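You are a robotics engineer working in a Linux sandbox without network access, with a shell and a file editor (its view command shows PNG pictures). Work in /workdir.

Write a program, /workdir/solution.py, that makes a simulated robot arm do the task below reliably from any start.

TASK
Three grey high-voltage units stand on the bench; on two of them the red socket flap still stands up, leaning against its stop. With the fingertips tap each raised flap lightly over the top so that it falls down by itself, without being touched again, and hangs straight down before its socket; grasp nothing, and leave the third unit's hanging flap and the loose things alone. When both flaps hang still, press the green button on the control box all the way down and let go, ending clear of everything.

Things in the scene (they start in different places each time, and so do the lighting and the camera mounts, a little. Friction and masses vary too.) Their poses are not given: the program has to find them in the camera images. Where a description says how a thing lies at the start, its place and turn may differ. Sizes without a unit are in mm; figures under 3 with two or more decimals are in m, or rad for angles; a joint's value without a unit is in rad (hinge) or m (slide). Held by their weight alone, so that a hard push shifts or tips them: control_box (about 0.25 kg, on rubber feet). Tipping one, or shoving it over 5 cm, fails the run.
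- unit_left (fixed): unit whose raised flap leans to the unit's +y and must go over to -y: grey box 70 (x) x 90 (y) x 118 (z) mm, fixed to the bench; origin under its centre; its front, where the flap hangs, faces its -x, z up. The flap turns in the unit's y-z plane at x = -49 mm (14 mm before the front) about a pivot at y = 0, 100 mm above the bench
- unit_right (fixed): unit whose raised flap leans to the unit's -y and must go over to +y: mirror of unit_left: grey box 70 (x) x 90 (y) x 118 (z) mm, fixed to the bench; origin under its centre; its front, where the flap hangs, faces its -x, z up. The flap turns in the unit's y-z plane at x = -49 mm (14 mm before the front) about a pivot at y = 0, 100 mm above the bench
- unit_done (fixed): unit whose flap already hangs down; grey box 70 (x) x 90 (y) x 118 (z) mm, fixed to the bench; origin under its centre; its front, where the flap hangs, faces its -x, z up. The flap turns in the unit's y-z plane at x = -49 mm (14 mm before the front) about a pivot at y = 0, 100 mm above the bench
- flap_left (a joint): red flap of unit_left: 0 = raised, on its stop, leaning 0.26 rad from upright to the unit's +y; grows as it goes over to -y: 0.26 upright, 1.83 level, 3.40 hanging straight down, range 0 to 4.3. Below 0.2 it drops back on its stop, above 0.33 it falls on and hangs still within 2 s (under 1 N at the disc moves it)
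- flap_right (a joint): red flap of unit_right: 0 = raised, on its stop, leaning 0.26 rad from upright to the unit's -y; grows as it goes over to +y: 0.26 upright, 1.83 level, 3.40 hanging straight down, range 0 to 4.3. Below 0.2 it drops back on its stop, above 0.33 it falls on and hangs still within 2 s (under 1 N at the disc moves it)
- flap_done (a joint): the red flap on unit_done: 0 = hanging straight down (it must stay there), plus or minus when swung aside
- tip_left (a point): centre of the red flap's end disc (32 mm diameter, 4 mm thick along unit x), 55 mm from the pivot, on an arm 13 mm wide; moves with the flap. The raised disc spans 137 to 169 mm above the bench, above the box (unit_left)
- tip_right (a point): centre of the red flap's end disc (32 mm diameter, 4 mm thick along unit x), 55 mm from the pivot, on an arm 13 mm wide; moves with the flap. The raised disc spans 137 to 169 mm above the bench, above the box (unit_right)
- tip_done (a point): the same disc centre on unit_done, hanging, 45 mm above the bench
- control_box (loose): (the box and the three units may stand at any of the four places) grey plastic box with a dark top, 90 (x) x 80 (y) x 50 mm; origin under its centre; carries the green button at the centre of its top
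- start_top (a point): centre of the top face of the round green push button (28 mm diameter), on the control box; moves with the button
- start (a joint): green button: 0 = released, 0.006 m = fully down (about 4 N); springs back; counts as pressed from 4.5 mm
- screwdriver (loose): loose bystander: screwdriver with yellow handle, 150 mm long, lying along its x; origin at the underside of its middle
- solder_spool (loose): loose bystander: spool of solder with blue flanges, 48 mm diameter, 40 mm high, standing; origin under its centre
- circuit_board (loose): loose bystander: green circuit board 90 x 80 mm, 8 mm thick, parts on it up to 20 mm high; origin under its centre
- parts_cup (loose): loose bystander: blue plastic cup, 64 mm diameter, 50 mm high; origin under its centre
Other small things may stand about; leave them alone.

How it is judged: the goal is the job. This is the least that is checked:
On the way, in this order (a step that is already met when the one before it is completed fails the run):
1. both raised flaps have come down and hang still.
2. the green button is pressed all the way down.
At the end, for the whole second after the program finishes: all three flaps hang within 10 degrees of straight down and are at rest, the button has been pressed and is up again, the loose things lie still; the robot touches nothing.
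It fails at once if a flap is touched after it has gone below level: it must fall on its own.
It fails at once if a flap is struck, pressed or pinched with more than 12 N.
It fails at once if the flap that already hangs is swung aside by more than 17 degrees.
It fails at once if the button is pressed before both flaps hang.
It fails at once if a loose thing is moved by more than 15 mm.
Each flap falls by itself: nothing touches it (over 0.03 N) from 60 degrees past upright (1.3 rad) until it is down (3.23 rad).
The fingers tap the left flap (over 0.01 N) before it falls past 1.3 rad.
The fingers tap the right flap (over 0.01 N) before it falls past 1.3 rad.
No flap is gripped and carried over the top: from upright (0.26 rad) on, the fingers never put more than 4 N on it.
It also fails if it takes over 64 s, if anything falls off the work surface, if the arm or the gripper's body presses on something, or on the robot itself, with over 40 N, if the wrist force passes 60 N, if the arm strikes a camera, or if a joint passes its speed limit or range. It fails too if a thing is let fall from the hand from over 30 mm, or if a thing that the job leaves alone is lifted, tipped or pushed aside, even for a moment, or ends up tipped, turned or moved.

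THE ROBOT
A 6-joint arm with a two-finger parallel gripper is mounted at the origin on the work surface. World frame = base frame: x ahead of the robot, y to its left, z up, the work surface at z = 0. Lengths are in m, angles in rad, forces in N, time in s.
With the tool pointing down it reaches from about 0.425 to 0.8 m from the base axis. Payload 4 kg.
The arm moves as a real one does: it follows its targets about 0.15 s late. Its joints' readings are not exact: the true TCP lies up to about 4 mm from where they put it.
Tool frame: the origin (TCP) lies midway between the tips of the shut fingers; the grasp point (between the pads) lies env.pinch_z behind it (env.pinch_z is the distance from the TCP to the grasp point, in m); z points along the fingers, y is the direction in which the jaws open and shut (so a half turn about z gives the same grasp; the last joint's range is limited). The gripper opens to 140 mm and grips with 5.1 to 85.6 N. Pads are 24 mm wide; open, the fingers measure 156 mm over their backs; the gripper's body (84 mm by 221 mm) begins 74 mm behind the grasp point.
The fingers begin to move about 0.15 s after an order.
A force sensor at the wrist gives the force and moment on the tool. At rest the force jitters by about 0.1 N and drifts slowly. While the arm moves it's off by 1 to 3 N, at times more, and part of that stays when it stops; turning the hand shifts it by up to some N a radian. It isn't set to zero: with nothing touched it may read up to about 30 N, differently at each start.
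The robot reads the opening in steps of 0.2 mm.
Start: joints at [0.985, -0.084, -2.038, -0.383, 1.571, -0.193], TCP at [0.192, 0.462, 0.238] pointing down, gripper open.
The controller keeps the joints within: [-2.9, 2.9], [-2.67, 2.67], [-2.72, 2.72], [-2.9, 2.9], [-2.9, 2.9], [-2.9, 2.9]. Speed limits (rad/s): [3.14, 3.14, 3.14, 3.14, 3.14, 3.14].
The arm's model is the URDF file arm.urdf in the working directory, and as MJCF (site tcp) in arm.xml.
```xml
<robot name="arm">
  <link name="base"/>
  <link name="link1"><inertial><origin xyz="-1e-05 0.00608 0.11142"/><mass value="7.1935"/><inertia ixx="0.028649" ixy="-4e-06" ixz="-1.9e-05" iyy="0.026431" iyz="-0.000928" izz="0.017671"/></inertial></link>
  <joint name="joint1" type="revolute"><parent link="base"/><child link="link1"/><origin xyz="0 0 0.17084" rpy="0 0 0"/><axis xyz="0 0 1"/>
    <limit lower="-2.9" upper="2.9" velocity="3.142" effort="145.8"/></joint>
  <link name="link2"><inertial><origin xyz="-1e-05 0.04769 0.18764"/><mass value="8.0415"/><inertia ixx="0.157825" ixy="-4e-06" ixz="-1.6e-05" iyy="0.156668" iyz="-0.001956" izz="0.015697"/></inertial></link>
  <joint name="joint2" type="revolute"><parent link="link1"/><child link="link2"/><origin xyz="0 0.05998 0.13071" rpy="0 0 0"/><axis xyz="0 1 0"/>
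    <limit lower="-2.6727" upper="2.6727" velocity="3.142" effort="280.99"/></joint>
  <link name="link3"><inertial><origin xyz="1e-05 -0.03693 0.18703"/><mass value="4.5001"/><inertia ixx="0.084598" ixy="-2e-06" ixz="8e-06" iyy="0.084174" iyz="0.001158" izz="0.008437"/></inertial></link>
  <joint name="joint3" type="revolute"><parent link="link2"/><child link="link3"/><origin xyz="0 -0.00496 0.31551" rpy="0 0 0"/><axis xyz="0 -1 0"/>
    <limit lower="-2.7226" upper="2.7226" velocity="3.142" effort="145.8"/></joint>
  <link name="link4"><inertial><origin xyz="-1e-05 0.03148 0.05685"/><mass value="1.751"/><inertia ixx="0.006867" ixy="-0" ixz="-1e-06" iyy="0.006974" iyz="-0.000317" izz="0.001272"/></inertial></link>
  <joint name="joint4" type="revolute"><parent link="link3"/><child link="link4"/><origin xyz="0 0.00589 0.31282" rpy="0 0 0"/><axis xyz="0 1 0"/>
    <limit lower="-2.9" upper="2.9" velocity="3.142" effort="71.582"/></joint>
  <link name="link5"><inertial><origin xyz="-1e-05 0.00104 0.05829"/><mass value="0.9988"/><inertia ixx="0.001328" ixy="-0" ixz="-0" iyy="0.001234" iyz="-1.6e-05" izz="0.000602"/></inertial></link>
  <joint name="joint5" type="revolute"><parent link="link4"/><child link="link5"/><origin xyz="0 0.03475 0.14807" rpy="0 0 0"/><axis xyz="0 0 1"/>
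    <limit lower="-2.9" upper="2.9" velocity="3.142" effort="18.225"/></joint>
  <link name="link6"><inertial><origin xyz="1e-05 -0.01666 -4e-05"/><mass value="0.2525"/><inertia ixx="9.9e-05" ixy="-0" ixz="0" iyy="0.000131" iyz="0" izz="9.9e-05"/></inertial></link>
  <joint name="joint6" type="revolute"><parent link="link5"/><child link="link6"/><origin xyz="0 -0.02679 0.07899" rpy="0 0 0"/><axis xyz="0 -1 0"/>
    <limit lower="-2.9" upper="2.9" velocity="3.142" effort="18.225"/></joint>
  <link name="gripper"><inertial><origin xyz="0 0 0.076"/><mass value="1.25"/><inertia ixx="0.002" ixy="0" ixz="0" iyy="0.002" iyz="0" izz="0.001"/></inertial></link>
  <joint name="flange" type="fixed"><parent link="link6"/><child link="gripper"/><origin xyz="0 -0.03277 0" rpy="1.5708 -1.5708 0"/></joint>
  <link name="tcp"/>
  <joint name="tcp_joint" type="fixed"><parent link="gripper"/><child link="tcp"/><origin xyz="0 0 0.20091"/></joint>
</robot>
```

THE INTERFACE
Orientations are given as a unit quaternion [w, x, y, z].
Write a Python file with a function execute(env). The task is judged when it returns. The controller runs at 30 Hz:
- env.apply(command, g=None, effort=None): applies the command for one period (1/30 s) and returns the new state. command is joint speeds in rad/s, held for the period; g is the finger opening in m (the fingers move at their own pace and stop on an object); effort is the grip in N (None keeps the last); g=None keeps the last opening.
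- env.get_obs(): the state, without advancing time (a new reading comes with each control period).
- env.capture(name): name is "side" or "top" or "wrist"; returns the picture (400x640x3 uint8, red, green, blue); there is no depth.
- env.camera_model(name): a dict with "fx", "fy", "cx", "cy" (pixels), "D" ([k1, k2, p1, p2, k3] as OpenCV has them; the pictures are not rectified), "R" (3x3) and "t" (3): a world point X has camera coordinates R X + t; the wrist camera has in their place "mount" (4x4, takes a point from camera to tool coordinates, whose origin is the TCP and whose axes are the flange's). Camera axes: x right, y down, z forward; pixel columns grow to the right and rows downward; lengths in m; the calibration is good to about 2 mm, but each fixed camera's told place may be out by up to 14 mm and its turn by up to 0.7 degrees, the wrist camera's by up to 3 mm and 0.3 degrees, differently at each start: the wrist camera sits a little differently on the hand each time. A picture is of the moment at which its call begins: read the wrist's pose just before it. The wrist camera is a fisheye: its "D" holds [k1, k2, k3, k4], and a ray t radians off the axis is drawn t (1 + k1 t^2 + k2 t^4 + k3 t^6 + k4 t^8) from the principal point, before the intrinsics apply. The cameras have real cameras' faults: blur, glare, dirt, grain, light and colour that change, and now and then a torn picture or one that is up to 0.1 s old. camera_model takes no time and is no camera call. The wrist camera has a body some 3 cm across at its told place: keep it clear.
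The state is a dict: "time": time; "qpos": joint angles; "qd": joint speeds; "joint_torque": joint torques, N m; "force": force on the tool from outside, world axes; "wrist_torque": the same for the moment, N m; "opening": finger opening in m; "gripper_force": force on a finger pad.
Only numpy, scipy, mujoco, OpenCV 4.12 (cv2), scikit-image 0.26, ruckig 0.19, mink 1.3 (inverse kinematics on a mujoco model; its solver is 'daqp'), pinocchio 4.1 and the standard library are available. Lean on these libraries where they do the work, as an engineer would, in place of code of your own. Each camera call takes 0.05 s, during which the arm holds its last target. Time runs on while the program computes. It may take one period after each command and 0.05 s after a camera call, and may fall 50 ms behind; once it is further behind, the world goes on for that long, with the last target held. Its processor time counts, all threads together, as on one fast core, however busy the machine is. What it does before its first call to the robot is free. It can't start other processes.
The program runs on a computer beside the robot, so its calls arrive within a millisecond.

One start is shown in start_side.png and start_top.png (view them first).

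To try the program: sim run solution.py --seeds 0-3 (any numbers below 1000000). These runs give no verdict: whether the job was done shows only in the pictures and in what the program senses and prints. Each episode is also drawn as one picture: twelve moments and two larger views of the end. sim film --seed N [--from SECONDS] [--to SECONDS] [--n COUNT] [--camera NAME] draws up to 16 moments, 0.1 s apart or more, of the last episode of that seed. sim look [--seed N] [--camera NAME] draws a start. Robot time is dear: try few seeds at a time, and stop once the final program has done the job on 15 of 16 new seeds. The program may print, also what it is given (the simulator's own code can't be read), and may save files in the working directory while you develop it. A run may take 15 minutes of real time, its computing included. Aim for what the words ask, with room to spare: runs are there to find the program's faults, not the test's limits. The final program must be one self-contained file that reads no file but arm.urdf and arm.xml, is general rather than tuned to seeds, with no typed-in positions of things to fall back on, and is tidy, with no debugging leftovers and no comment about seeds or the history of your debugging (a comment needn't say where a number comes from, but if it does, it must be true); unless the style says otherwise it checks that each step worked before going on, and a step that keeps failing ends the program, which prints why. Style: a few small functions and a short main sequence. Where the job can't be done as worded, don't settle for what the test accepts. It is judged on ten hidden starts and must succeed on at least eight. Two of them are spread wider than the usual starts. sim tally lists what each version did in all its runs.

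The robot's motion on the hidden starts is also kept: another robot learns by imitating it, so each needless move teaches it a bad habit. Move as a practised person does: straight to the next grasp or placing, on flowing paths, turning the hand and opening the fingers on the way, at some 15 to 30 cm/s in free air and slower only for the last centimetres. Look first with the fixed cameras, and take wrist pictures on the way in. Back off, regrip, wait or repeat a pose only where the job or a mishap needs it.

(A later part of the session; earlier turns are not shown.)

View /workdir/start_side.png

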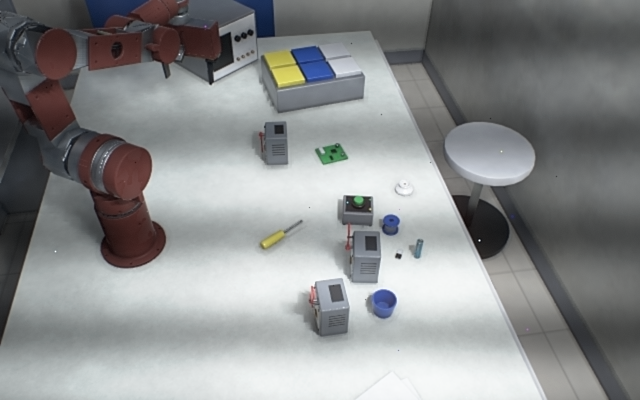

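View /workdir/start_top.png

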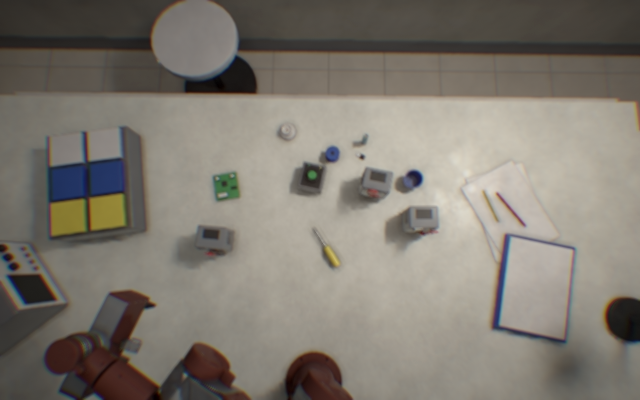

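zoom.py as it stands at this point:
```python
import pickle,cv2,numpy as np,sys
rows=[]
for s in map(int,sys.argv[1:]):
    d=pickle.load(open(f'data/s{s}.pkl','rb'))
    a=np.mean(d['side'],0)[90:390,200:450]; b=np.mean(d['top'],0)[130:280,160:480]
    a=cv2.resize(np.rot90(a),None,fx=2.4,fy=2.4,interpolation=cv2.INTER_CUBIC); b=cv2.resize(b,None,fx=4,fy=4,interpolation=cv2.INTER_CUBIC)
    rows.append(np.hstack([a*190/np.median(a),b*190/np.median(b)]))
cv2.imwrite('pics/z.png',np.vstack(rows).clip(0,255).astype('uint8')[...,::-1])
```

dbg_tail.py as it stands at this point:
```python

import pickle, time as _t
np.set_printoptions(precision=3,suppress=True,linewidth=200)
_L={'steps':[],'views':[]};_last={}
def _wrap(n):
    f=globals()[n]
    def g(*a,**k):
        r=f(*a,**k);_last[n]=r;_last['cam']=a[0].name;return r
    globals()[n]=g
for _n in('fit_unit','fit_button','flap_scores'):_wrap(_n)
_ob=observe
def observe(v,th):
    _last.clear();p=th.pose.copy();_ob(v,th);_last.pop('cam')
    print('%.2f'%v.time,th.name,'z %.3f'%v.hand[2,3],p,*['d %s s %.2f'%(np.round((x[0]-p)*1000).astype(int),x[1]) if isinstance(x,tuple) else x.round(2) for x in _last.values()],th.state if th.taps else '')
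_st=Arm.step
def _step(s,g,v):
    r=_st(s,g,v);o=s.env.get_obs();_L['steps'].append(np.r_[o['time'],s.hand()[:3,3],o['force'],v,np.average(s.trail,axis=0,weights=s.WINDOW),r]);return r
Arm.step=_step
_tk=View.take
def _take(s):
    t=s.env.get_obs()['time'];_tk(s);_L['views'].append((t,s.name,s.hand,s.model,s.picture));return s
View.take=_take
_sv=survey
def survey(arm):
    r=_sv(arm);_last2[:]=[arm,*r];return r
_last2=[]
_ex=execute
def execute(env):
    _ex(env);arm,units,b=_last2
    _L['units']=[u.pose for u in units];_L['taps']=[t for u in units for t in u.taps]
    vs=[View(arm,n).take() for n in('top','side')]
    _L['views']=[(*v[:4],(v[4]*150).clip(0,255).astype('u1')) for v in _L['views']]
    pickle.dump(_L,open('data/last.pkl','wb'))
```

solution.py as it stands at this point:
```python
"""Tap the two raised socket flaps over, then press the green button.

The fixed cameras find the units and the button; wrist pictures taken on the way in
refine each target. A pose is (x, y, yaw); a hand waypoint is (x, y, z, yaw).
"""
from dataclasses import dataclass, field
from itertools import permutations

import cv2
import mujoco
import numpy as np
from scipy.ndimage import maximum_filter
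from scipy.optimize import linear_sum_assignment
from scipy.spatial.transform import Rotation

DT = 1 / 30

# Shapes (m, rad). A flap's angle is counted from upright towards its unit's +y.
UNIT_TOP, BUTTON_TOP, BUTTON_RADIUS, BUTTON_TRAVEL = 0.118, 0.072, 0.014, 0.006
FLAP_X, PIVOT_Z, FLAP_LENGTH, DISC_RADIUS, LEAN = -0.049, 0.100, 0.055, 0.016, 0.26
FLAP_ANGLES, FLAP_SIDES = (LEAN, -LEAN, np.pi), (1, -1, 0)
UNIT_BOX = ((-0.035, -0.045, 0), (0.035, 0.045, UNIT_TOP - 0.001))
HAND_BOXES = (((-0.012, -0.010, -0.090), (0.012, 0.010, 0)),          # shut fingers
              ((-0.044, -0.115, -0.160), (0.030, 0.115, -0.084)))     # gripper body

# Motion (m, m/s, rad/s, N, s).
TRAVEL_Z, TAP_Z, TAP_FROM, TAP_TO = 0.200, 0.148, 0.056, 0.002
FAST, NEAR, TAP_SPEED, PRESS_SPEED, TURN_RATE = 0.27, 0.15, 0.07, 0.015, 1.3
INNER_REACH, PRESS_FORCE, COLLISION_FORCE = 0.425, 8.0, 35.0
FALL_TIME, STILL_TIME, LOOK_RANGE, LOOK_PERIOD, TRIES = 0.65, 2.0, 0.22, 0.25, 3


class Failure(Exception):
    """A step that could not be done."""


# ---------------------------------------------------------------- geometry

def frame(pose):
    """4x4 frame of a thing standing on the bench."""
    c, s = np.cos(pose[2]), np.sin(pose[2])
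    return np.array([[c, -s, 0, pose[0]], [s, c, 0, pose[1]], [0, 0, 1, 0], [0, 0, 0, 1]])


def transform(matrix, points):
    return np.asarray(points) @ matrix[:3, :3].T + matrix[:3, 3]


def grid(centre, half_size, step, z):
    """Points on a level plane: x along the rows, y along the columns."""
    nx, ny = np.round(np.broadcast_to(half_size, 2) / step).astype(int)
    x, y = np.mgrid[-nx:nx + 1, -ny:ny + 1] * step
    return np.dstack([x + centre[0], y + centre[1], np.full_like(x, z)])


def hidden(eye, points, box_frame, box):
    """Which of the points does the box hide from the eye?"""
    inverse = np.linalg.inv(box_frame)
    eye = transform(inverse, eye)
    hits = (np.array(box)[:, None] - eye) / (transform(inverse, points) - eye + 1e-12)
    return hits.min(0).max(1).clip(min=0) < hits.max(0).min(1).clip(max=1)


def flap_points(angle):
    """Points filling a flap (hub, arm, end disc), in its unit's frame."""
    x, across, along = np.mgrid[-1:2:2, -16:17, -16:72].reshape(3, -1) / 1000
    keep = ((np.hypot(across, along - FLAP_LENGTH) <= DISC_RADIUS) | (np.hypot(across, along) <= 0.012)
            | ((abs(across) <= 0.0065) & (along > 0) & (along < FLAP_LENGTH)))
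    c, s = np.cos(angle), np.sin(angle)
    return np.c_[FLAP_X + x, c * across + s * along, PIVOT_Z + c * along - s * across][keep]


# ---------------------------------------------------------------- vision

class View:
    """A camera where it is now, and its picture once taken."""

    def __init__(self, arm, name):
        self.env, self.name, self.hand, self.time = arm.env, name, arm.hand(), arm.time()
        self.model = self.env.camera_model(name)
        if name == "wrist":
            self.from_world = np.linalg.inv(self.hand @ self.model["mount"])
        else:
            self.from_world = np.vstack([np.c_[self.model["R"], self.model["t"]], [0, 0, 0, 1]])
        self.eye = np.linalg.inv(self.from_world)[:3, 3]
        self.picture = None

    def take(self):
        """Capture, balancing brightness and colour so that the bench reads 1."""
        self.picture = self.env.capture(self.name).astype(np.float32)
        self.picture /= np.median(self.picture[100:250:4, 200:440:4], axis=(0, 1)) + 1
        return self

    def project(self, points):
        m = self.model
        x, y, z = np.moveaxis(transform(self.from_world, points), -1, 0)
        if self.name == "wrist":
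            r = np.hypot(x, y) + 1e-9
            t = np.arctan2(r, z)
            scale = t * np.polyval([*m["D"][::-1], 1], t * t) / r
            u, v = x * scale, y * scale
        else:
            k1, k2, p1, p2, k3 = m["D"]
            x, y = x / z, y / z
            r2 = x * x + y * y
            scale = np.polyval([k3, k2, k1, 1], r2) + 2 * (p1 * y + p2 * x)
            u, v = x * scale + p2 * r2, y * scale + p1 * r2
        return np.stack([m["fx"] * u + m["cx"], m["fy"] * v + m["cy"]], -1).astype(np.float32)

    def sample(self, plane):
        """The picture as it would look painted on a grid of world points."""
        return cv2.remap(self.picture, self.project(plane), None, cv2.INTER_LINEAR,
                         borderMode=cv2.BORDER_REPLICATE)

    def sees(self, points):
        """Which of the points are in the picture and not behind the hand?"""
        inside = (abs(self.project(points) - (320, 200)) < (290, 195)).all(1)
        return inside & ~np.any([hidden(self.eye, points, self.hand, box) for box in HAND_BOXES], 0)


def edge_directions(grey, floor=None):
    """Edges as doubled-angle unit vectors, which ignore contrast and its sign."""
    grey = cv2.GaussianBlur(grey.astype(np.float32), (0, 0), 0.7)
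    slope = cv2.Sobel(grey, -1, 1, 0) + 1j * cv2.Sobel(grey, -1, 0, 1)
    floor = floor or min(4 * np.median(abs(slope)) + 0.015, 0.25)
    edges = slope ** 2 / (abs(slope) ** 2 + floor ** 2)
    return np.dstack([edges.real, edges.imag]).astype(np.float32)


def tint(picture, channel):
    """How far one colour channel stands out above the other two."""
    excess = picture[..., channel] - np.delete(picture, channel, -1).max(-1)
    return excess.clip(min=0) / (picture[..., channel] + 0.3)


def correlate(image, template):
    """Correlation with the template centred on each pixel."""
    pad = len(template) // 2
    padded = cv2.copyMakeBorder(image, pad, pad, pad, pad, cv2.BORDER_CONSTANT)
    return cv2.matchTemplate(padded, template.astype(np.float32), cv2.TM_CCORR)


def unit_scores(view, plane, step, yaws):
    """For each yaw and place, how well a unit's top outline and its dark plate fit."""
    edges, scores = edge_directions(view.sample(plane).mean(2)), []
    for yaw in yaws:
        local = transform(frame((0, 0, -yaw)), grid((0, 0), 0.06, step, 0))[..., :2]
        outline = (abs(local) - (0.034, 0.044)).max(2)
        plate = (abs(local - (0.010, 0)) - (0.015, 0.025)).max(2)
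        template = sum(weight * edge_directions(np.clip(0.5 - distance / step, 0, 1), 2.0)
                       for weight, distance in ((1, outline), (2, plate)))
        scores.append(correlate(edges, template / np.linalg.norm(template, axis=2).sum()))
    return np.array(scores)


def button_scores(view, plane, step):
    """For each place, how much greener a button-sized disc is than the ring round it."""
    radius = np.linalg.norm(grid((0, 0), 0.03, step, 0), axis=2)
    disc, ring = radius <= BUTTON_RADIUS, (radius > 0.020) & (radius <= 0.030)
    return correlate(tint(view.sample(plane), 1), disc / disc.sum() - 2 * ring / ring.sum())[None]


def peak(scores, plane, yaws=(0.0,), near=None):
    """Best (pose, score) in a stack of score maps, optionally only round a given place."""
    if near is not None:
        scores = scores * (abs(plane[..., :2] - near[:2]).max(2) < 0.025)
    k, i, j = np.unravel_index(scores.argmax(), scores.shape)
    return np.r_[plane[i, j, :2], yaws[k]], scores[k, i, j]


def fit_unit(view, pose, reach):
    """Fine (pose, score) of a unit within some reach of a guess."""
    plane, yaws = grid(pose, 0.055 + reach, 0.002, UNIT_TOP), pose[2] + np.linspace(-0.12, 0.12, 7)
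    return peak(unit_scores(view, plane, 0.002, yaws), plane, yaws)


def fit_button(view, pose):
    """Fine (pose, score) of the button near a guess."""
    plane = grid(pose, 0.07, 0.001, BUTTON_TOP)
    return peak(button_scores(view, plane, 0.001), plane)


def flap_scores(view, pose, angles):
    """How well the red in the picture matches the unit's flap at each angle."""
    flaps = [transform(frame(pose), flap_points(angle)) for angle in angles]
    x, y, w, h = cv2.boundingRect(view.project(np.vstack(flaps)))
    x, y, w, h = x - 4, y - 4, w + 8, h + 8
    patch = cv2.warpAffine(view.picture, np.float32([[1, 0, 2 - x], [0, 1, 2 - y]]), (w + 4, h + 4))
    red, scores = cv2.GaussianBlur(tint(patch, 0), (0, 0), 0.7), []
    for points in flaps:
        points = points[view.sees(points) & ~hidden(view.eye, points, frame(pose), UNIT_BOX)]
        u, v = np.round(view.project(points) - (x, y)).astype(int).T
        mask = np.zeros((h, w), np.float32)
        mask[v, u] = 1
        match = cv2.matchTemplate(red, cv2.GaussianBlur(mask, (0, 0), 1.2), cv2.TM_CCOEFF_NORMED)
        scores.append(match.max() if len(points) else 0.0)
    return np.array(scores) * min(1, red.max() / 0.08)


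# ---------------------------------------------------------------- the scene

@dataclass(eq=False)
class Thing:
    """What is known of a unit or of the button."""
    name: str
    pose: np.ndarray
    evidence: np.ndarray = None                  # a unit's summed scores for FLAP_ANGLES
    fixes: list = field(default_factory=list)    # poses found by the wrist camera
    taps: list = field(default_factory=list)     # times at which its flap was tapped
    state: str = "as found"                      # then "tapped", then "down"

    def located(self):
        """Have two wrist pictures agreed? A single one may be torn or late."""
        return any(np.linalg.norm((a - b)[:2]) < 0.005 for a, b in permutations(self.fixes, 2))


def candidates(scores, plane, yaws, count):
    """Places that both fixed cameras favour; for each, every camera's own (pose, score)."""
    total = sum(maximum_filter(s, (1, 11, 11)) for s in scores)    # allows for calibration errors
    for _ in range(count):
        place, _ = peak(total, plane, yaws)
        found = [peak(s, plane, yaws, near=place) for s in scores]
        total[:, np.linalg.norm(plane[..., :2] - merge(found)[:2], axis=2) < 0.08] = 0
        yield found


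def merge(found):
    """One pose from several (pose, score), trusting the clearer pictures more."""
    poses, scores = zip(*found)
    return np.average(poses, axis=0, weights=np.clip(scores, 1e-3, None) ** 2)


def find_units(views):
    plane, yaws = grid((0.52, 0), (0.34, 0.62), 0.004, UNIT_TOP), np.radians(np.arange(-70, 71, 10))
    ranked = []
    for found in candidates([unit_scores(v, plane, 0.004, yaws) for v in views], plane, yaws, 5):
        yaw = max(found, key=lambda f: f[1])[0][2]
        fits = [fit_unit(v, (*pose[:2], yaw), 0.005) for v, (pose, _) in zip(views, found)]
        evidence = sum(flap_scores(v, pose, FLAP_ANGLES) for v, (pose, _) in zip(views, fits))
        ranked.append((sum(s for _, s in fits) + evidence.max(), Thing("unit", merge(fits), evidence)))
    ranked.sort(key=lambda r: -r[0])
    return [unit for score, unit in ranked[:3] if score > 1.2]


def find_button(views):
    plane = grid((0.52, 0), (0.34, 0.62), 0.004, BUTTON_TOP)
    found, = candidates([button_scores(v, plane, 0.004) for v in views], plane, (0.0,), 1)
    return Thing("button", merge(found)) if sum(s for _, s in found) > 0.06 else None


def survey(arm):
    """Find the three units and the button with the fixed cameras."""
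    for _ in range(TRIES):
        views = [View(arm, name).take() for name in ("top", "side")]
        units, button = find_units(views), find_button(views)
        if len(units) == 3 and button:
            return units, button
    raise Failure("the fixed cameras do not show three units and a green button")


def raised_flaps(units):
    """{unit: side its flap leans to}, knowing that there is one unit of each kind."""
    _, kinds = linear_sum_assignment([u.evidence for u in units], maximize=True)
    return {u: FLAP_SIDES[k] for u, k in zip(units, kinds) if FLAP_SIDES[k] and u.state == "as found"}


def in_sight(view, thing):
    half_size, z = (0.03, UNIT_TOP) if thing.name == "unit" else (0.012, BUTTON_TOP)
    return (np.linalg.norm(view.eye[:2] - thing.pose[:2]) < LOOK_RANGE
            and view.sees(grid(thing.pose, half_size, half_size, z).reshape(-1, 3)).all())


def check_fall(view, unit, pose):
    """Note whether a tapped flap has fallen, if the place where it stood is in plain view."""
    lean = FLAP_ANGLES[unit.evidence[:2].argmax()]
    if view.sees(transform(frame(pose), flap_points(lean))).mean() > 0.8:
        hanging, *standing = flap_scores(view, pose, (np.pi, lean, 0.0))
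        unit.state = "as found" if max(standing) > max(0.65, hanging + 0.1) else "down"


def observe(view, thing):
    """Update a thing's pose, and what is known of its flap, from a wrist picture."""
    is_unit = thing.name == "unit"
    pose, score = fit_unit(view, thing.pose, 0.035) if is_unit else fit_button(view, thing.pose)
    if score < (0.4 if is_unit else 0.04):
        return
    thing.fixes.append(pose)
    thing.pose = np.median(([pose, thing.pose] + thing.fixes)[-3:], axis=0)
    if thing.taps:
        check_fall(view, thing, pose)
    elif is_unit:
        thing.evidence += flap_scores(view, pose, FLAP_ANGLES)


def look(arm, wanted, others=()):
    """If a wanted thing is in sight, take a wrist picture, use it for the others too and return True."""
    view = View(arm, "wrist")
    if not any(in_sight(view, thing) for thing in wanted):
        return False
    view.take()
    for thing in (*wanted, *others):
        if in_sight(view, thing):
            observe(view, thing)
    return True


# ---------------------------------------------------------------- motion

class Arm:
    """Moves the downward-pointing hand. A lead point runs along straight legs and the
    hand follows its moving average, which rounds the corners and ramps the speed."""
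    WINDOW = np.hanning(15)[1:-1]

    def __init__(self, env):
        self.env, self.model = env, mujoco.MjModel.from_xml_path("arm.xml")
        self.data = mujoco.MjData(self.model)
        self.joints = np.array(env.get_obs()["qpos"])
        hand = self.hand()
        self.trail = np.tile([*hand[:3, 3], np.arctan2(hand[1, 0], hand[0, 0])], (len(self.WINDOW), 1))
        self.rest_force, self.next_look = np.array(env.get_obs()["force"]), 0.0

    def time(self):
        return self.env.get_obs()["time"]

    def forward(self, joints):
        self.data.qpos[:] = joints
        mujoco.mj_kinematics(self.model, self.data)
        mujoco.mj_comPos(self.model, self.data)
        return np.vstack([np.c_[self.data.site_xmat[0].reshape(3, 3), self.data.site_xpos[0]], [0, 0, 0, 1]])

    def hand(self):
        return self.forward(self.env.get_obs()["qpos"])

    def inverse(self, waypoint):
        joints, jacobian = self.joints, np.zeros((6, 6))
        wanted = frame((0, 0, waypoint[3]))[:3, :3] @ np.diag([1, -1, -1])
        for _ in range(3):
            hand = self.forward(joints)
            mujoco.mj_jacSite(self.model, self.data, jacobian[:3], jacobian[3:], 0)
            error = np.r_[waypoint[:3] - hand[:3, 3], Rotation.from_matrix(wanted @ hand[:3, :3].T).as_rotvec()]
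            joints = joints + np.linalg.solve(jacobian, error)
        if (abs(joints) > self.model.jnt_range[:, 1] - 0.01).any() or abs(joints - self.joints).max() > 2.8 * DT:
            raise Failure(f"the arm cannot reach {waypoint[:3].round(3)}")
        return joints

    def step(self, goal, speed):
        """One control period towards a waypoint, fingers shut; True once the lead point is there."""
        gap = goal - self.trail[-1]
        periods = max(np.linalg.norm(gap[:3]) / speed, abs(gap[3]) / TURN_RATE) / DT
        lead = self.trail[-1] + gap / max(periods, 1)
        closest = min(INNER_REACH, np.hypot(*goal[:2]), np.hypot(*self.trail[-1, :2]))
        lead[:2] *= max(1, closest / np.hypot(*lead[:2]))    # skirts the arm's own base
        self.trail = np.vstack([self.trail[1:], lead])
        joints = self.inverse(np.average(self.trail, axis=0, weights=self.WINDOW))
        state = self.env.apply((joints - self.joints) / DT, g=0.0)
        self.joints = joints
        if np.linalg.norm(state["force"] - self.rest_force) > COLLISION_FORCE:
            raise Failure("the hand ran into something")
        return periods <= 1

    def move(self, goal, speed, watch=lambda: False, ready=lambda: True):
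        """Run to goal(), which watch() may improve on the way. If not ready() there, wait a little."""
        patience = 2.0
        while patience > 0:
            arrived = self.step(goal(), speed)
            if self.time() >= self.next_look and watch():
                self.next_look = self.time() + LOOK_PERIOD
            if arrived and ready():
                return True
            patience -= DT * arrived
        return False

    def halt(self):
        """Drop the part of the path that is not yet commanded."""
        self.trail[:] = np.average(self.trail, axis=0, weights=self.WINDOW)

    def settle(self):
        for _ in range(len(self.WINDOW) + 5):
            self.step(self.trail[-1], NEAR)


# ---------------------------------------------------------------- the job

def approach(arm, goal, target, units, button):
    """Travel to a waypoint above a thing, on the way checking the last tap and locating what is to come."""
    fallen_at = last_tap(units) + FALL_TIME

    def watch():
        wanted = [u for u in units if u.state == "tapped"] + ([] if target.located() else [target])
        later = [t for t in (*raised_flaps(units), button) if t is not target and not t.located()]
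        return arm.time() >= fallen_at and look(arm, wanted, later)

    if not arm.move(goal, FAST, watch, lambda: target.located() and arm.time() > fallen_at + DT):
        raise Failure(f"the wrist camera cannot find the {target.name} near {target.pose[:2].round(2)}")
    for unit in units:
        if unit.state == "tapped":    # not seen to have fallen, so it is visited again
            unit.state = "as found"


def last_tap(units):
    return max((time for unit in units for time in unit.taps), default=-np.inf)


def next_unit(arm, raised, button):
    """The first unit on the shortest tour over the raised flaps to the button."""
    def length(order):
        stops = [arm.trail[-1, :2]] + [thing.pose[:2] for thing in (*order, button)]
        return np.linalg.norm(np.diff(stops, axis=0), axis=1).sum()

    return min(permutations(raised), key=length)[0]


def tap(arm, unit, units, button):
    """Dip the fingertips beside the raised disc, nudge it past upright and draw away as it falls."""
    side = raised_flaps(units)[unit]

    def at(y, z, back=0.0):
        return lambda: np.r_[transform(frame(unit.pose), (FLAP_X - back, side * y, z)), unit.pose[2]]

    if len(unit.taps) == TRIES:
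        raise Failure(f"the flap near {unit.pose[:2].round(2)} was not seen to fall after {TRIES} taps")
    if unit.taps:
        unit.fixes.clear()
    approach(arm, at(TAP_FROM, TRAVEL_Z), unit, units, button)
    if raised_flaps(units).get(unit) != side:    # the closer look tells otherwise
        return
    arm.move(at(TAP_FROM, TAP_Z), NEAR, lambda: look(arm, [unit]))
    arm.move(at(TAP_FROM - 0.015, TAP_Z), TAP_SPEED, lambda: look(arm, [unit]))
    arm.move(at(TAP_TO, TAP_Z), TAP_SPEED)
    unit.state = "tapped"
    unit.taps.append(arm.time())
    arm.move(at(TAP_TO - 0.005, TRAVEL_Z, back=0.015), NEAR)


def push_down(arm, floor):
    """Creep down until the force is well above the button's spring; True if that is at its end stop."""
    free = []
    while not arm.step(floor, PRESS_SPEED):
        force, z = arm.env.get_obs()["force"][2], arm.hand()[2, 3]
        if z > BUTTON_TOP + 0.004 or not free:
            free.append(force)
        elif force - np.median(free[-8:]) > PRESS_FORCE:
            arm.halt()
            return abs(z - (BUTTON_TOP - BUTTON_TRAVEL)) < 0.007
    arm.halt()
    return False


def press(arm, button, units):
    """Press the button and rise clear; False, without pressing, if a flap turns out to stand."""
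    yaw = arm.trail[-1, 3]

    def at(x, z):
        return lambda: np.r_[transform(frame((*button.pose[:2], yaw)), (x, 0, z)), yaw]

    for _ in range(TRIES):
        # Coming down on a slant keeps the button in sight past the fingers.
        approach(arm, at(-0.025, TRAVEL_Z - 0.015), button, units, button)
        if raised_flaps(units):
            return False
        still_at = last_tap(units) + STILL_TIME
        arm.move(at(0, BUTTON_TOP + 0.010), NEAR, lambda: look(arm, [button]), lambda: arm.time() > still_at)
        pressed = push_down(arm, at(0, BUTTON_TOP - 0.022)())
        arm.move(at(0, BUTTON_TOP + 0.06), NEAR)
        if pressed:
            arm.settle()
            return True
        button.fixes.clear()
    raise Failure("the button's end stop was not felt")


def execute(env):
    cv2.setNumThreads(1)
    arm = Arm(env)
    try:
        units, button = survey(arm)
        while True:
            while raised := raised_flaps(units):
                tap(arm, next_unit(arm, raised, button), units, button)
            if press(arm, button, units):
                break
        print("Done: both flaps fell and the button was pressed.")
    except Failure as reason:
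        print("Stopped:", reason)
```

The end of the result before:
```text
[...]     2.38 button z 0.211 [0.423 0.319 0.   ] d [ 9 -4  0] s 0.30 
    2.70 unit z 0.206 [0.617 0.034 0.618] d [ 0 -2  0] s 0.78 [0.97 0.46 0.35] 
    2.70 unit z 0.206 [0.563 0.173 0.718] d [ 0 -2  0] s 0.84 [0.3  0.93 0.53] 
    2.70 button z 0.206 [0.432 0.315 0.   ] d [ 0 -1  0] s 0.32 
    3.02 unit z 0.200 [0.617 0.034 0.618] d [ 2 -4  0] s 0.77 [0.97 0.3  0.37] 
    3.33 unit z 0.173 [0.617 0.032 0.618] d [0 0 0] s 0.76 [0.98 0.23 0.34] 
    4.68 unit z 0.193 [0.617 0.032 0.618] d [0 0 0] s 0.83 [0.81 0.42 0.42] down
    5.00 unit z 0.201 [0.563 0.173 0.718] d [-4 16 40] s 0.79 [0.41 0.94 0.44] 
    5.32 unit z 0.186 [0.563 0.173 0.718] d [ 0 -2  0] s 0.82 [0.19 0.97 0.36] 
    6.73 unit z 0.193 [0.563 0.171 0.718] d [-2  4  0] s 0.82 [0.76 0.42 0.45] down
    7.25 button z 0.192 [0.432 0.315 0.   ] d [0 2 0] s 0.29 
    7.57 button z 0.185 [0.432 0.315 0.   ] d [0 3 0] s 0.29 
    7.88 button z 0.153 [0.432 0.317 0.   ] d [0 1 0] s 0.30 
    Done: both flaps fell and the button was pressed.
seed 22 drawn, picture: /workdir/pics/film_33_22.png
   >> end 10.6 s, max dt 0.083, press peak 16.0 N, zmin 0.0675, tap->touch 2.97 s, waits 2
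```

```bash
cd /workdir; cat > plot.py <<'E'
import pickle,numpy as np,cv2,sys,solution as S
rows=[]
for s in sys.argv[1:]:
    L=pickle.load(open(f'data/r{s}.pkl','rb'));A=np.array(L['steps']);im=np.full((180,760,3),255,'u1')
    v=np.linalg.norm(np.diff(A[:,1:4],axis=0),axis=1)/np.diff(A[:,0])
    for y in(0,.1,.2,.3):cv2.line(im,(0,int(170-y*500)),(760,int(170-y*500)),(220,220,220))
    for y,c in((v,(0,0,255)),(A[1:,3],(0,150,0)),(np.linalg.norm(A[1:,4:7]-A[0,4:7],axis=1)/100,(255,0,0))):cv2.polylines(im,[np.c_[A[1:,0]*50,170-y*500].astype('i4')],False,c,1,cv2.LINE_AA)
    cv2.putText(im,s,(2,15),0,.5,(0,0,0));T=[im]
    for t,n,h,m,p in L['views'][-2:]:
        for u in L['units']:
            P=m['R']@S.transform(S.frame(u),(-.03,0,.09))+m['t'];c=(P[0]/P[2]*m['fx']+m['cx'],P[1]/P[2]*m['fy']+m['cy'])
            T.append(cv2.resize(cv2.getRectSubPix(p,(70,70) if n=='side' else (50,50),c),(180,180),interpolation=cv2.INTER_CUBIC))
    rows.append(np.hstack(T))
cv2.imwrite('pics/z.png',np.vstack(rows)[...,::-1])
E
python3 plot.py 0 16 19 22
```

View /workdir/pics/z.png

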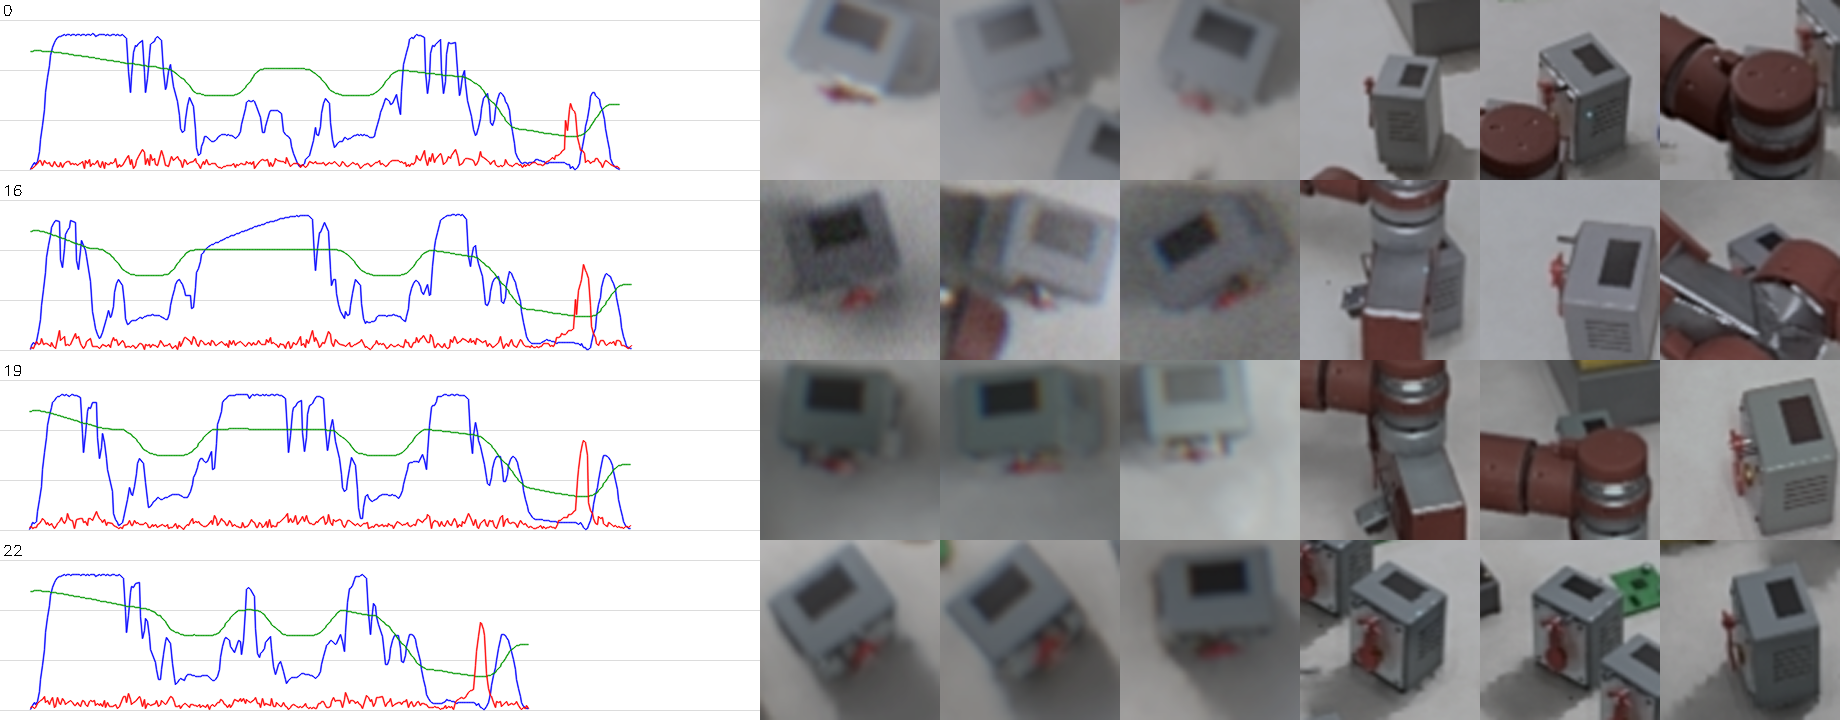

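```bash
cd /workdir; python3 - <<'E'
s=open('solution.py').read()
def rep(a,b):
    global s
    assert s.count(a)==1,a
    s=s.replace(a,b)
i,j=s.index("@dataclass"),s.index("def candidates")
s=s[:i]+'''class Thing:
    """What is known of a unit or of the button."""

    def __init__(self, name, pose, evidence=None):
        self.name, self.pose = name, pose
        self.fixes = [pose]          # the fixed cameras' pose, then those from wrist pictures
        self.evidence = evidence     # a unit's summed scores for FLAP_ANGLES
        self.taps = []               # times at which its flap was tapped
        self.state = "as found"      # then "tapped", then "down"

    def located(self):
        """Do two fixes agree? A single picture may be torn or late."""
        return any(np.linalg.norm((a - b)[:2]) < 0.006 for a, b in permutations(self.fixes, 2))


'''+s[j:]
rep("from dataclasses import dataclass, field\n","")
rep("([pose, thing.pose] + thing.fixes)[-3:]","([pose] + thing.fixes)[-3:]")
rep("0.65, 2.0, 0.22, 0.25, 3","0.65, 2.0, 0.25, 0.25, 3")
rep('self.env, self.name, self.hand, self.time = arm.env, name, arm.hand(), arm.time()','self.env, self.name, self.hand = arm.env, name, arm.hand()')
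open('solution.py','w').write(s)
E
sed -i "s/t=s.env.get_obs()\['time'\];_tk/t=s.time=s.env.get_obs()['time'];_tk/" dbg_tail.py
cat solution.py dbg_tail.py > fault.py; python3 - <<'E'
s=open('/workdir/fault.py').read()
s=s.replace("(FLAP_X - back, side * y, z)","(FLAP_X - back - (0.028 if not any(u.taps for u in units) else 0), side * y, z)")
s=s.replace("(x, 0, z)), yaw]","(x, 0.033 if _N[0]==0 else 0, z)), yaw]").replace("        button.fixes.clear()","        button.fixes.clear();_N[0]+=1;print('button missed')")+"\n_N=[0]\n"
open('/workdir/fault.py','w').write(s)
E
sim run fault.py --seeds 7
```

```text
seed 7: ran (21.37 s, 0.45 s of it while the program computed)
  peaks (forces smoothed over 0.04 s; joint_speed as a share of its limit): {'wrist_N': 22.19, 'joint_speed': 0.29}
  printed:
    3.18 unit z 0.208 [ 0.463 -0.211  0.082] d [ 6 -6  0] s 0.71 [0.43 0.43 0.22] 
    3.18 unit z 0.208 [ 0.58  -0.185 -0.058] d [ 6 -6  0] s 0.74 [0.53 0.95 0.33] 
    3.18 button z 0.208 [0.389 0.213 0.   ] d [ 8 -2  0] s 0.27 
    3.50 unit z 0.205 [ 0.469 -0.217  0.082] d [ -2 -10   0] s 0.70 [0.97 0.45 0.29] 
    3.50 unit z 0.205 [ 0.586 -0.191 -0.058] d [ -2 -12   0] s 0.66 [0.44 0.95 0.39] 
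    3.82 unit z 0.202 [ 0.467 -0.217  0.082] d [2 0 0] s 0.68 [0.95 0.37 0.36] 
    3.82 unit z 0.202 [ 0.584 -0.191 -0.058] d [2 0 0] s 0.81 [0.23 0.95 0.24] 
    4.13 unit z 0.200 [ 0.469 -0.217  0.082] d [0 0 0] s 0.69 [0.94 0.35 0.37] 
    4.45 unit z 0.172 [ 0.469 -0.217  0.082] d [0 0 0] s 0.71 [0.93 0.33 0.32] 
    5.80 unit z 0.193 [ 0.469 -0.217  0.082] d [0 0 0] s 0.67 [0.22 0.96 0.62] as found
    6.12 unit z 0.202 [ 0.586 -0.191 -0.058] d [0 0 0] s 0.81 [0.51 0.93 0.82] 
    6.43 unit z 0.195 [ 0.586 -0.191 -0.058] d [-2  0  0] s 0.80 [0.17 0.96 0.3 ] 
    6.75 unit z 0.163 [ 0.586 -0.191 -0.058] d [-2  0  0] s 0.80 [0.21 0.87 0.31] 
    8.03 unit z 0.194 [ 0.584 -0.191 -0.058] d [-2  0  0] s 0.84 [0.75 0.43 0.5 ] down
    8.42 unit z 0.204 [ 0.469 -0.217  0.082] d [0 0 0] s 0.70 as found
    8.73 unit z 0.203 [ 0.469 -0.217  0.082] d [0 0 0] s 0.71 [0.28 0.96 0.66] as found
    9.05 unit z 0.200 [ 0.469 -0.217  0.082] d [0 0 0] s 0.72 [0.31 0.96 0.65] as found
    9.37 unit z 0.172 [ 0.469 -0.217  0.082] d [0 0 0] s 0.73 [0.27 0.96 0.64] as found
    10.72 unit z 0.192 [ 0.469 -0.217  0.082] d [0 0 0] s 0.77 [0.77 0.47 0.46] down
    11.53 button z 0.196 [0.397 0.211 0.   ] d [0 1 0] s 0.27 
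    12.38 button z 0.189 [0.397 0.212 0.   ] d [-1 10  0] s 0.25 
    12.70 button z 0.184 [0.397 0.212 0.   ] d [2 3 0] s 0.27 
    13.02 button z 0.155 [0.397 0.215 0.   ] d [2 0 0] s 0.26 
    button missed
    16.27 button z 0.140 [0.399 0.215 0.   ] d [-3 -4  0] s 0.27 
    16.58 button z 0.182 [0.396 0.211 0.   ] d [1 2 0] s 0.26 
    16.90 button z 0.184 [0.397 0.213 0.   ] d [2 2 0] s 0.26 
    17.22 button z 0.157 [0.397 0.213 0.   ] d [3 2 0] s 0.26 
    Done: both flaps fell and the button was pressed.
seed 7 drawn, picture: /workdir/pics/film_34_7.png
1 run
```

```bash
cd /workdir; sed -i 's/0.118, 0.072, 0.014, 0.006/0.118, 0.073, 0.014, 0.006/' solution.py; sed -n '185,$p' solution.py; sim run solution.py --seeds 1000-1007
```

```text
    x, y, w, h = cv2.boundingRect(view.project(np.vstack(flaps)))
    x, y, w, h = x - 4, y - 4, w + 8, h + 8
    patch = cv2.warpAffine(view.picture, np.float32([[1, 0, 2 - x], [0, 1, 2 - y]]), (w + 4, h + 4))
    red, scores = cv2.GaussianBlur(tint(patch, 0), (0, 0), 0.7), []
    for points in flaps:
        points = points[view.sees(points) & ~hidden(view.eye, points, frame(pose), UNIT_BOX)]
        u, v = np.round(view.project(points) - (x, y)).astype(int).T
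        mask = np.zeros((h, w), np.float32)
        mask[v, u] = 1
        match = cv2.matchTemplate(red, cv2.GaussianBlur(mask, (0, 0), 1.2), cv2.TM_CCOEFF_NORMED)
        scores.append(match.max() if len(points) else 0.0)
    return np.array(scores) * min(1, red.max() / 0.08)


# ---------------------------------------------------------------- the scene

class Thing:
    """What is known of a unit or of the button."""

    def __init__(self, name, pose, evidence=None):
        self.name, self.pose = name, pose
        self.fixes = [pose]          # the fixed cameras' pose, then those from wrist pictures
        self.evidence = evidence     # a unit's summed scores for FLAP_ANGLES
        self.taps = []               # times at which its flap was tapped
        self.state = "as found"      # then "tapped", then "down"

    def located(self):
        """Do two fixes agree? A single picture may be torn or late."""
        return any(np.linalg.norm((a - b)[:2]) < 0.006 for a, b in permutations(self.fixes, 2))


def candidates(scores, plane, yaws, count):
    """Places that both fixed cameras favour; for each, every camera's own (pose, score)."""
    total = sum(maximum_filter(s, (1, 11, 11)) for s in scores)    # allows for calibration errors
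    for _ in range(count):
        place, _ = peak(total, plane, yaws)
        found = [peak(s, plane, yaws, near=place) for s in scores]
        total[:, np.linalg.norm(plane[..., :2] - merge(found)[:2], axis=2) < 0.08] = 0
        yield found


def merge(found):
    """One pose from several (pose, score), trusting the clearer pictures more."""
    poses, scores = zip(*found)
    return np.average(poses, axis=0, weights=np.clip(scores, 1e-3, None) ** 2)


def find_units(views):
    plane, yaws = grid((0.52, 0), (0.34, 0.62), 0.004, UNIT_TOP), np.radians(np.arange(-70, 71, 10))
    ranked = []
    for found in candidates([unit_scores(v, plane, 0.004, yaws) for v in views], plane, yaws, 5):
        yaw = max(found, key=lambda f: f[1])[0][2]
        fits = [fit_unit(v, (*pose[:2], yaw), 0.005) for v, (pose, _) in zip(views, found)]
        evidence = sum(flap_scores(v, pose, FLAP_ANGLES) for v, (pose, _) in zip(views, fits))
        ranked.append((sum(s for _, s in fits) + evidence.max(), Thing("unit", merge(fits), evidence)))
    ranked.sort(key=lambda r: -r[0])
    return [unit for score, unit in ranked[:3] if score > 1.2]


def find_button(views):
    plane = grid((0.52, 0), (0.34, 0.62), 0.004, BUTTON_TOP)
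    found, = candidates([button_scores(v, plane, 0.004) for v in views], plane, (0.0,), 1)
    return Thing("button", merge(found)) if sum(s for _, s in found) > 0.06 else None


def survey(arm):
    """Find the three units and the button with the fixed cameras."""
    for _ in range(TRIES):
        views = [View(arm, name).take() for name in ("top", "side")]
        units, button = find_units(views), find_button(views)
        if len(units) == 3 and button:
            return units, button
    raise Failure("the fixed cameras do not show three units and a green button")


def raised_flaps(units):
    """{unit: side its flap leans to}, knowing that there is one unit of each kind."""
    _, kinds = linear_sum_assignment([u.evidence for u in units], maximize=True)
    return {u: FLAP_SIDES[k] for u, k in zip(units, kinds) if FLAP_SIDES[k] and u.state == "as found"}


def in_sight(view, thing):
    half_size, z = (0.03, UNIT_TOP) if thing.name == "unit" else (0.012, BUTTON_TOP)
    return (np.linalg.norm(view.eye[:2] - thing.pose[:2]) < LOOK_RANGE
            and view.sees(grid(thing.pose, half_size, half_size, z).reshape(-1, 3)).all())


def check_fall(view, unit, pose):
    """Note whether a tapped flap has fallen, if the place where it stood is in plain view."""
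    lean = FLAP_ANGLES[unit.evidence[:2].argmax()]
    if view.sees(transform(frame(pose), flap_points(lean))).mean() > 0.8:
        hanging, *standing = flap_scores(view, pose, (np.pi, lean, 0.0))
        unit.state = "as found" if max(standing) > max(0.65, hanging + 0.1) else "down"


def observe(view, thing):
    """Update a thing's pose, and what is known of its flap, from a wrist picture."""
    is_unit = thing.name == "unit"
    pose, score = fit_unit(view, thing.pose, 0.035) if is_unit else fit_button(view, thing.pose)
    if score < (0.4 if is_unit else 0.04):
        return
    thing.fixes.append(pose)
    thing.pose = np.median(([pose] + thing.fixes)[-3:], axis=0)
    if thing.taps:
        check_fall(view, thing, pose)
    elif is_unit:
        thing.evidence += flap_scores(view, pose, FLAP_ANGLES)


def look(arm, wanted, others=()):
    """If a wanted thing is in sight, take a wrist picture, use it for the others too and return True."""
    view = View(arm, "wrist")
    if not any(in_sight(view, thing) for thing in wanted):
        return False
    view.take()
    for thing in (*wanted, *others):
        if in_sight(view, thing):
            observe(view, thing)
    return True


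# ---------------------------------------------------------------- motion

class Arm:
    """Moves the downward-pointing hand. A lead point runs along straight legs and the
    hand follows its moving average, which rounds the corners and ramps the speed."""
    WINDOW = np.hanning(15)[1:-1]

    def __init__(self, env):
        self.env, self.model = env, mujoco.MjModel.from_xml_path("arm.xml")
        self.data = mujoco.MjData(self.model)
        self.joints = np.array(env.get_obs()["qpos"])
        hand = self.hand()
        self.trail = np.tile([*hand[:3, 3], np.arctan2(hand[1, 0], hand[0, 0])], (len(self.WINDOW), 1))
        self.rest_force, self.next_look = np.array(env.get_obs()["force"]), 0.0

    def time(self):
        return self.env.get_obs()["time"]

    def forward(self, joints):
        self.data.qpos[:] = joints
        mujoco.mj_kinematics(self.model, self.data)
        mujoco.mj_comPos(self.model, self.data)
        return np.vstack([np.c_[self.data.site_xmat[0].reshape(3, 3), self.data.site_xpos[0]], [0, 0, 0, 1]])

    def hand(self):
        return self.forward(self.env.get_obs()["qpos"])

    def inverse(self, waypoint):
        joints, jacobian = self.joints, np.zeros((6, 6))
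        wanted = frame((0, 0, waypoint[3]))[:3, :3] @ np.diag([1, -1, -1])
        for _ in range(3):
            hand = self.forward(joints)
            mujoco.mj_jacSite(self.model, self.data, jacobian[:3], jacobian[3:], 0)
            error = np.r_[waypoint[:3] - hand[:3, 3], Rotation.from_matrix(wanted @ hand[:3, :3].T).as_rotvec()]
            joints = joints + np.linalg.solve(jacobian, error)
        if (abs(joints) > self.model.jnt_range[:, 1] - 0.01).any() or abs(joints - self.joints).max() > 2.8 * DT:
            raise Failure(f"the arm cannot reach {waypoint[:3].round(3)}")
        return joints

    def step(self, goal, speed):
        """One control period towards a waypoint, fingers shut; True once the lead point is there."""
        gap = goal - self.trail[-1]
        periods = max(np.linalg.norm(gap[:3]) / speed, abs(gap[3]) / TURN_RATE) / DT
        lead = self.trail[-1] + gap / max(periods, 1)
        closest = min(INNER_REACH, np.hypot(*goal[:2]), np.hypot(*self.trail[-1, :2]))
        lead[:2] *= max(1, closest / np.hypot(*lead[:2]))    # skirts the arm's own base
        self.trail = np.vstack([self.trail[1:], lead])
        joints = self.inverse(np.average(self.trail, axis=0, weights=self.WINDOW))
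        state = self.env.apply((joints - self.joints) / DT, g=0.0)
        self.joints = joints
        if np.linalg.norm(state["force"] - self.rest_force) > COLLISION_FORCE:
            raise Failure("the hand ran into something")
        return periods <= 1

    def move(self, goal, speed, watch=lambda: False, ready=lambda: True):
        """Run to goal(), which watch() may improve on the way. If not ready() there, wait a little."""
        patience = 2.0
        while patience > 0:
            arrived = self.step(goal(), speed)
            if self.time() >= self.next_look and watch():
                self.next_look = self.time() + LOOK_PERIOD
            if arrived and ready():
                return True
            patience -= DT * arrived
        return False

    def halt(self):
        """Drop the part of the path that is not yet commanded."""
        self.trail[:] = np.average(self.trail, axis=0, weights=self.WINDOW)

    def settle(self):
        for _ in range(len(self.WINDOW) + 5):
            self.step(self.trail[-1], NEAR)


# ---------------------------------------------------------------- the job

def approach(arm, goal, target, units, button):
    """Travel to a waypoint above a thing, on the way checking the last tap and locating what is to come."""
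    fallen_at = last_tap(units) + FALL_TIME

    def watch():
        wanted = [u for u in units if u.state == "tapped"] + ([] if target.located() else [target])
        later = [t for t in (*raised_flaps(units), button) if t is not target and not t.located()]
        return arm.time() >= fallen_at and look(arm, wanted, later)

    if not arm.move(goal, FAST, watch, lambda: target.located() and arm.time() > fallen_at + DT):
        raise Failure(f"the wrist camera cannot find the {target.name} near {target.pose[:2].round(2)}")
    for unit in units:
        if unit.state == "tapped":    # not seen to have fallen, so it is visited again
            unit.state = "as found"


def last_tap(units):
    return max((time for unit in units for time in unit.taps), default=-np.inf)


def next_unit(arm, raised, button):
    """The first unit on the shortest tour over the raised flaps to the button."""
    def length(order):
        stops = [arm.trail[-1, :2]] + [thing.pose[:2] for thing in (*order, button)]
        return np.linalg.norm(np.diff(stops, axis=0), axis=1).sum()

    return min(permutations(raised), key=length)[0]


def tap(arm, unit, units, button):
    """Dip the fingertips beside the raised disc, nudge it past upright and draw away as it falls."""
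    side = raised_flaps(units)[unit]

    def at(y, z, back=0.0):
        return lambda: np.r_[transform(frame(unit.pose), (FLAP_X - back, side * y, z)), unit.pose[2]]

    if len(unit.taps) == TRIES:
        raise Failure(f"the flap near {unit.pose[:2].round(2)} was not seen to fall after {TRIES} taps")
    if unit.taps:
        unit.fixes.clear()
    approach(arm, at(TAP_FROM, TRAVEL_Z), unit, units, button)
    if raised_flaps(units).get(unit) != side:    # the closer look tells otherwise
        return
    arm.move(at(TAP_FROM, TAP_Z), NEAR, lambda: look(arm, [unit]))
    arm.move(at(TAP_FROM - 0.015, TAP_Z), TAP_SPEED, lambda: look(arm, [unit]))
    arm.move(at(TAP_TO, TAP_Z), TAP_SPEED)
    unit.state = "tapped"
    unit.taps.append(arm.time())
    arm.move(at(TAP_TO - 0.005, TRAVEL_Z, back=0.015), NEAR)


def push_down(arm, floor):
    """Creep down until the force is well above the button's spring; True if that is at its end stop."""
    free = []
    while not arm.step(floor, PRESS_SPEED):
        force, z = arm.env.get_obs()["force"][2], arm.hand()[2, 3]
        if z > BUTTON_TOP + 0.004 or not free:
            free.append(force)
        elif force - np.median(free[-8:]) > PRESS_FORCE:
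            arm.halt()
            return abs(z - (BUTTON_TOP - BUTTON_TRAVEL)) < 0.007
    arm.halt()
    return False


def press(arm, button, units):
    """Press the button and rise clear; False, without pressing, if a flap turns out to stand."""
    yaw = arm.trail[-1, 3]

    def at(x, z):
        return lambda: np.r_[transform(frame((*button.pose[:2], yaw)), (x, 0, z)), yaw]

    for _ in range(TRIES):
        # Coming down on a slant keeps the button in sight past the fingers.
        approach(arm, at(-0.025, TRAVEL_Z - 0.015), button, units, button)
        if raised_flaps(units):
            return False
        still_at = last_tap(units) + STILL_TIME
        arm.move(at(0, BUTTON_TOP + 0.010), NEAR, lambda: look(arm, [button]), lambda: arm.time() > still_at)
        pressed = push_down(arm, at(0, BUTTON_TOP - 0.022)())
        arm.move(at(0, BUTTON_TOP + 0.06), NEAR)
        if pressed:
            arm.settle()
            return True
        button.fixes.clear()
    raise Failure("the button's end stop was not felt")


def execute(env):
    cv2.setNumThreads(1)
    arm = Arm(env)
    try:
        units, button = survey(arm)
        while True:
            while raised := raised_flaps(units):
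                tap(arm, next_unit(arm, raised, button), units, button)
            if press(arm, button, units):
                break
        print("Done: both flaps fell and the button was pressed.")
    except Failure as reason:
        print("Stopped:", reason)
seed 1000: ran (14.74 s, 0.44 s of it while the program computed)
  peaks (forces smoothed over 0.04 s; joint_speed as a share of its limit): {'wrist_N': 14.42, 'joint_speed': 0.27}
  printed:
    Done: both flaps fell and the button was pressed.
seed 1001: ran (13.58 s, 0.43 s of it while the program computed)
  peaks (forces smoothed over 0.04 s; joint_speed as a share of its limit): {'wrist_N': 10.89, 'joint_speed': 0.34}
  printed:
    Done: both flaps fell and the button was pressed.
seed 1002: ran (13.02 s, 0.45 s of it while the program computed)
  peaks (forces smoothed over 0.04 s; joint_speed as a share of its limit): {'wrist_N': 13.84, 'joint_speed': 0.31}
  printed:
    Done: both flaps fell and the button was pressed.
seed 1003: ran (14.52 s, 0.42 s of it while the program computed)
  peaks (forces smoothed over 0.04 s; joint_speed as a share of its limit): {'wrist_N': 15.91, 'joint_speed': 0.31}
  printed:
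    Done: both flaps fell and the button was pressed.
seed 1004: ran (13.48 s, 0.43 s of it while the program computed)
  peaks (forces smoothed over 0.04 s; joint_speed as a share of its limit): {'wrist_N': 10.95, 'joint_speed': 0.2}
  printed:
    Done: both flaps fell and the button was pressed.
seed 1005: ran (14.22 s, 0.44 s of it while the program computed)
  peaks (forces smoothed over 0.04 s; joint_speed as a share of its limit): {'wrist_N': 14.66, 'joint_speed': 0.28}
  printed:
    Done: both flaps fell and the button was pressed.
seed 1006: ran (13.36 s, 0.44 s of it while the program computed)
  peaks (forces smoothed over 0.04 s; joint_speed as a share of its limit): {'wrist_N': 12.79, 'joint_speed': 0.2}
  printed:
    Done: both flaps fell and the button was pressed.
seed 1007: ran (15.4 s, 0.45 s of it while the program computed)
  peaks (forces smoothed over 0.04 s; joint_speed as a share of its limit): {'wrist_N': 17.0, 'joint_speed': 0.22}
  printed:
    Done: both flaps fell and the button was pressed.
seed 1000 drawn, picture: /workdir/pics/film_42_1000.png
seed 1001 drawn, picture: /workdir/pics/film_42_1001.png
seed 1002 drawn, picture: /workdir/pics/film_42_1002.png
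seed 1003 drawn, picture: /workdir/pics/film_42_1003.png
seed 1004 drawn, picture: /workdir/pics/film_42_1004.png
seed 1005 drawn, picture: /workdir/pics/film_42_1005.png
seed 1006 drawn, picture: /workdir/pics/film_42_1006.png
seed 1007 drawn, picture: /workdir/pics/film_42_1007.png
8 run
```

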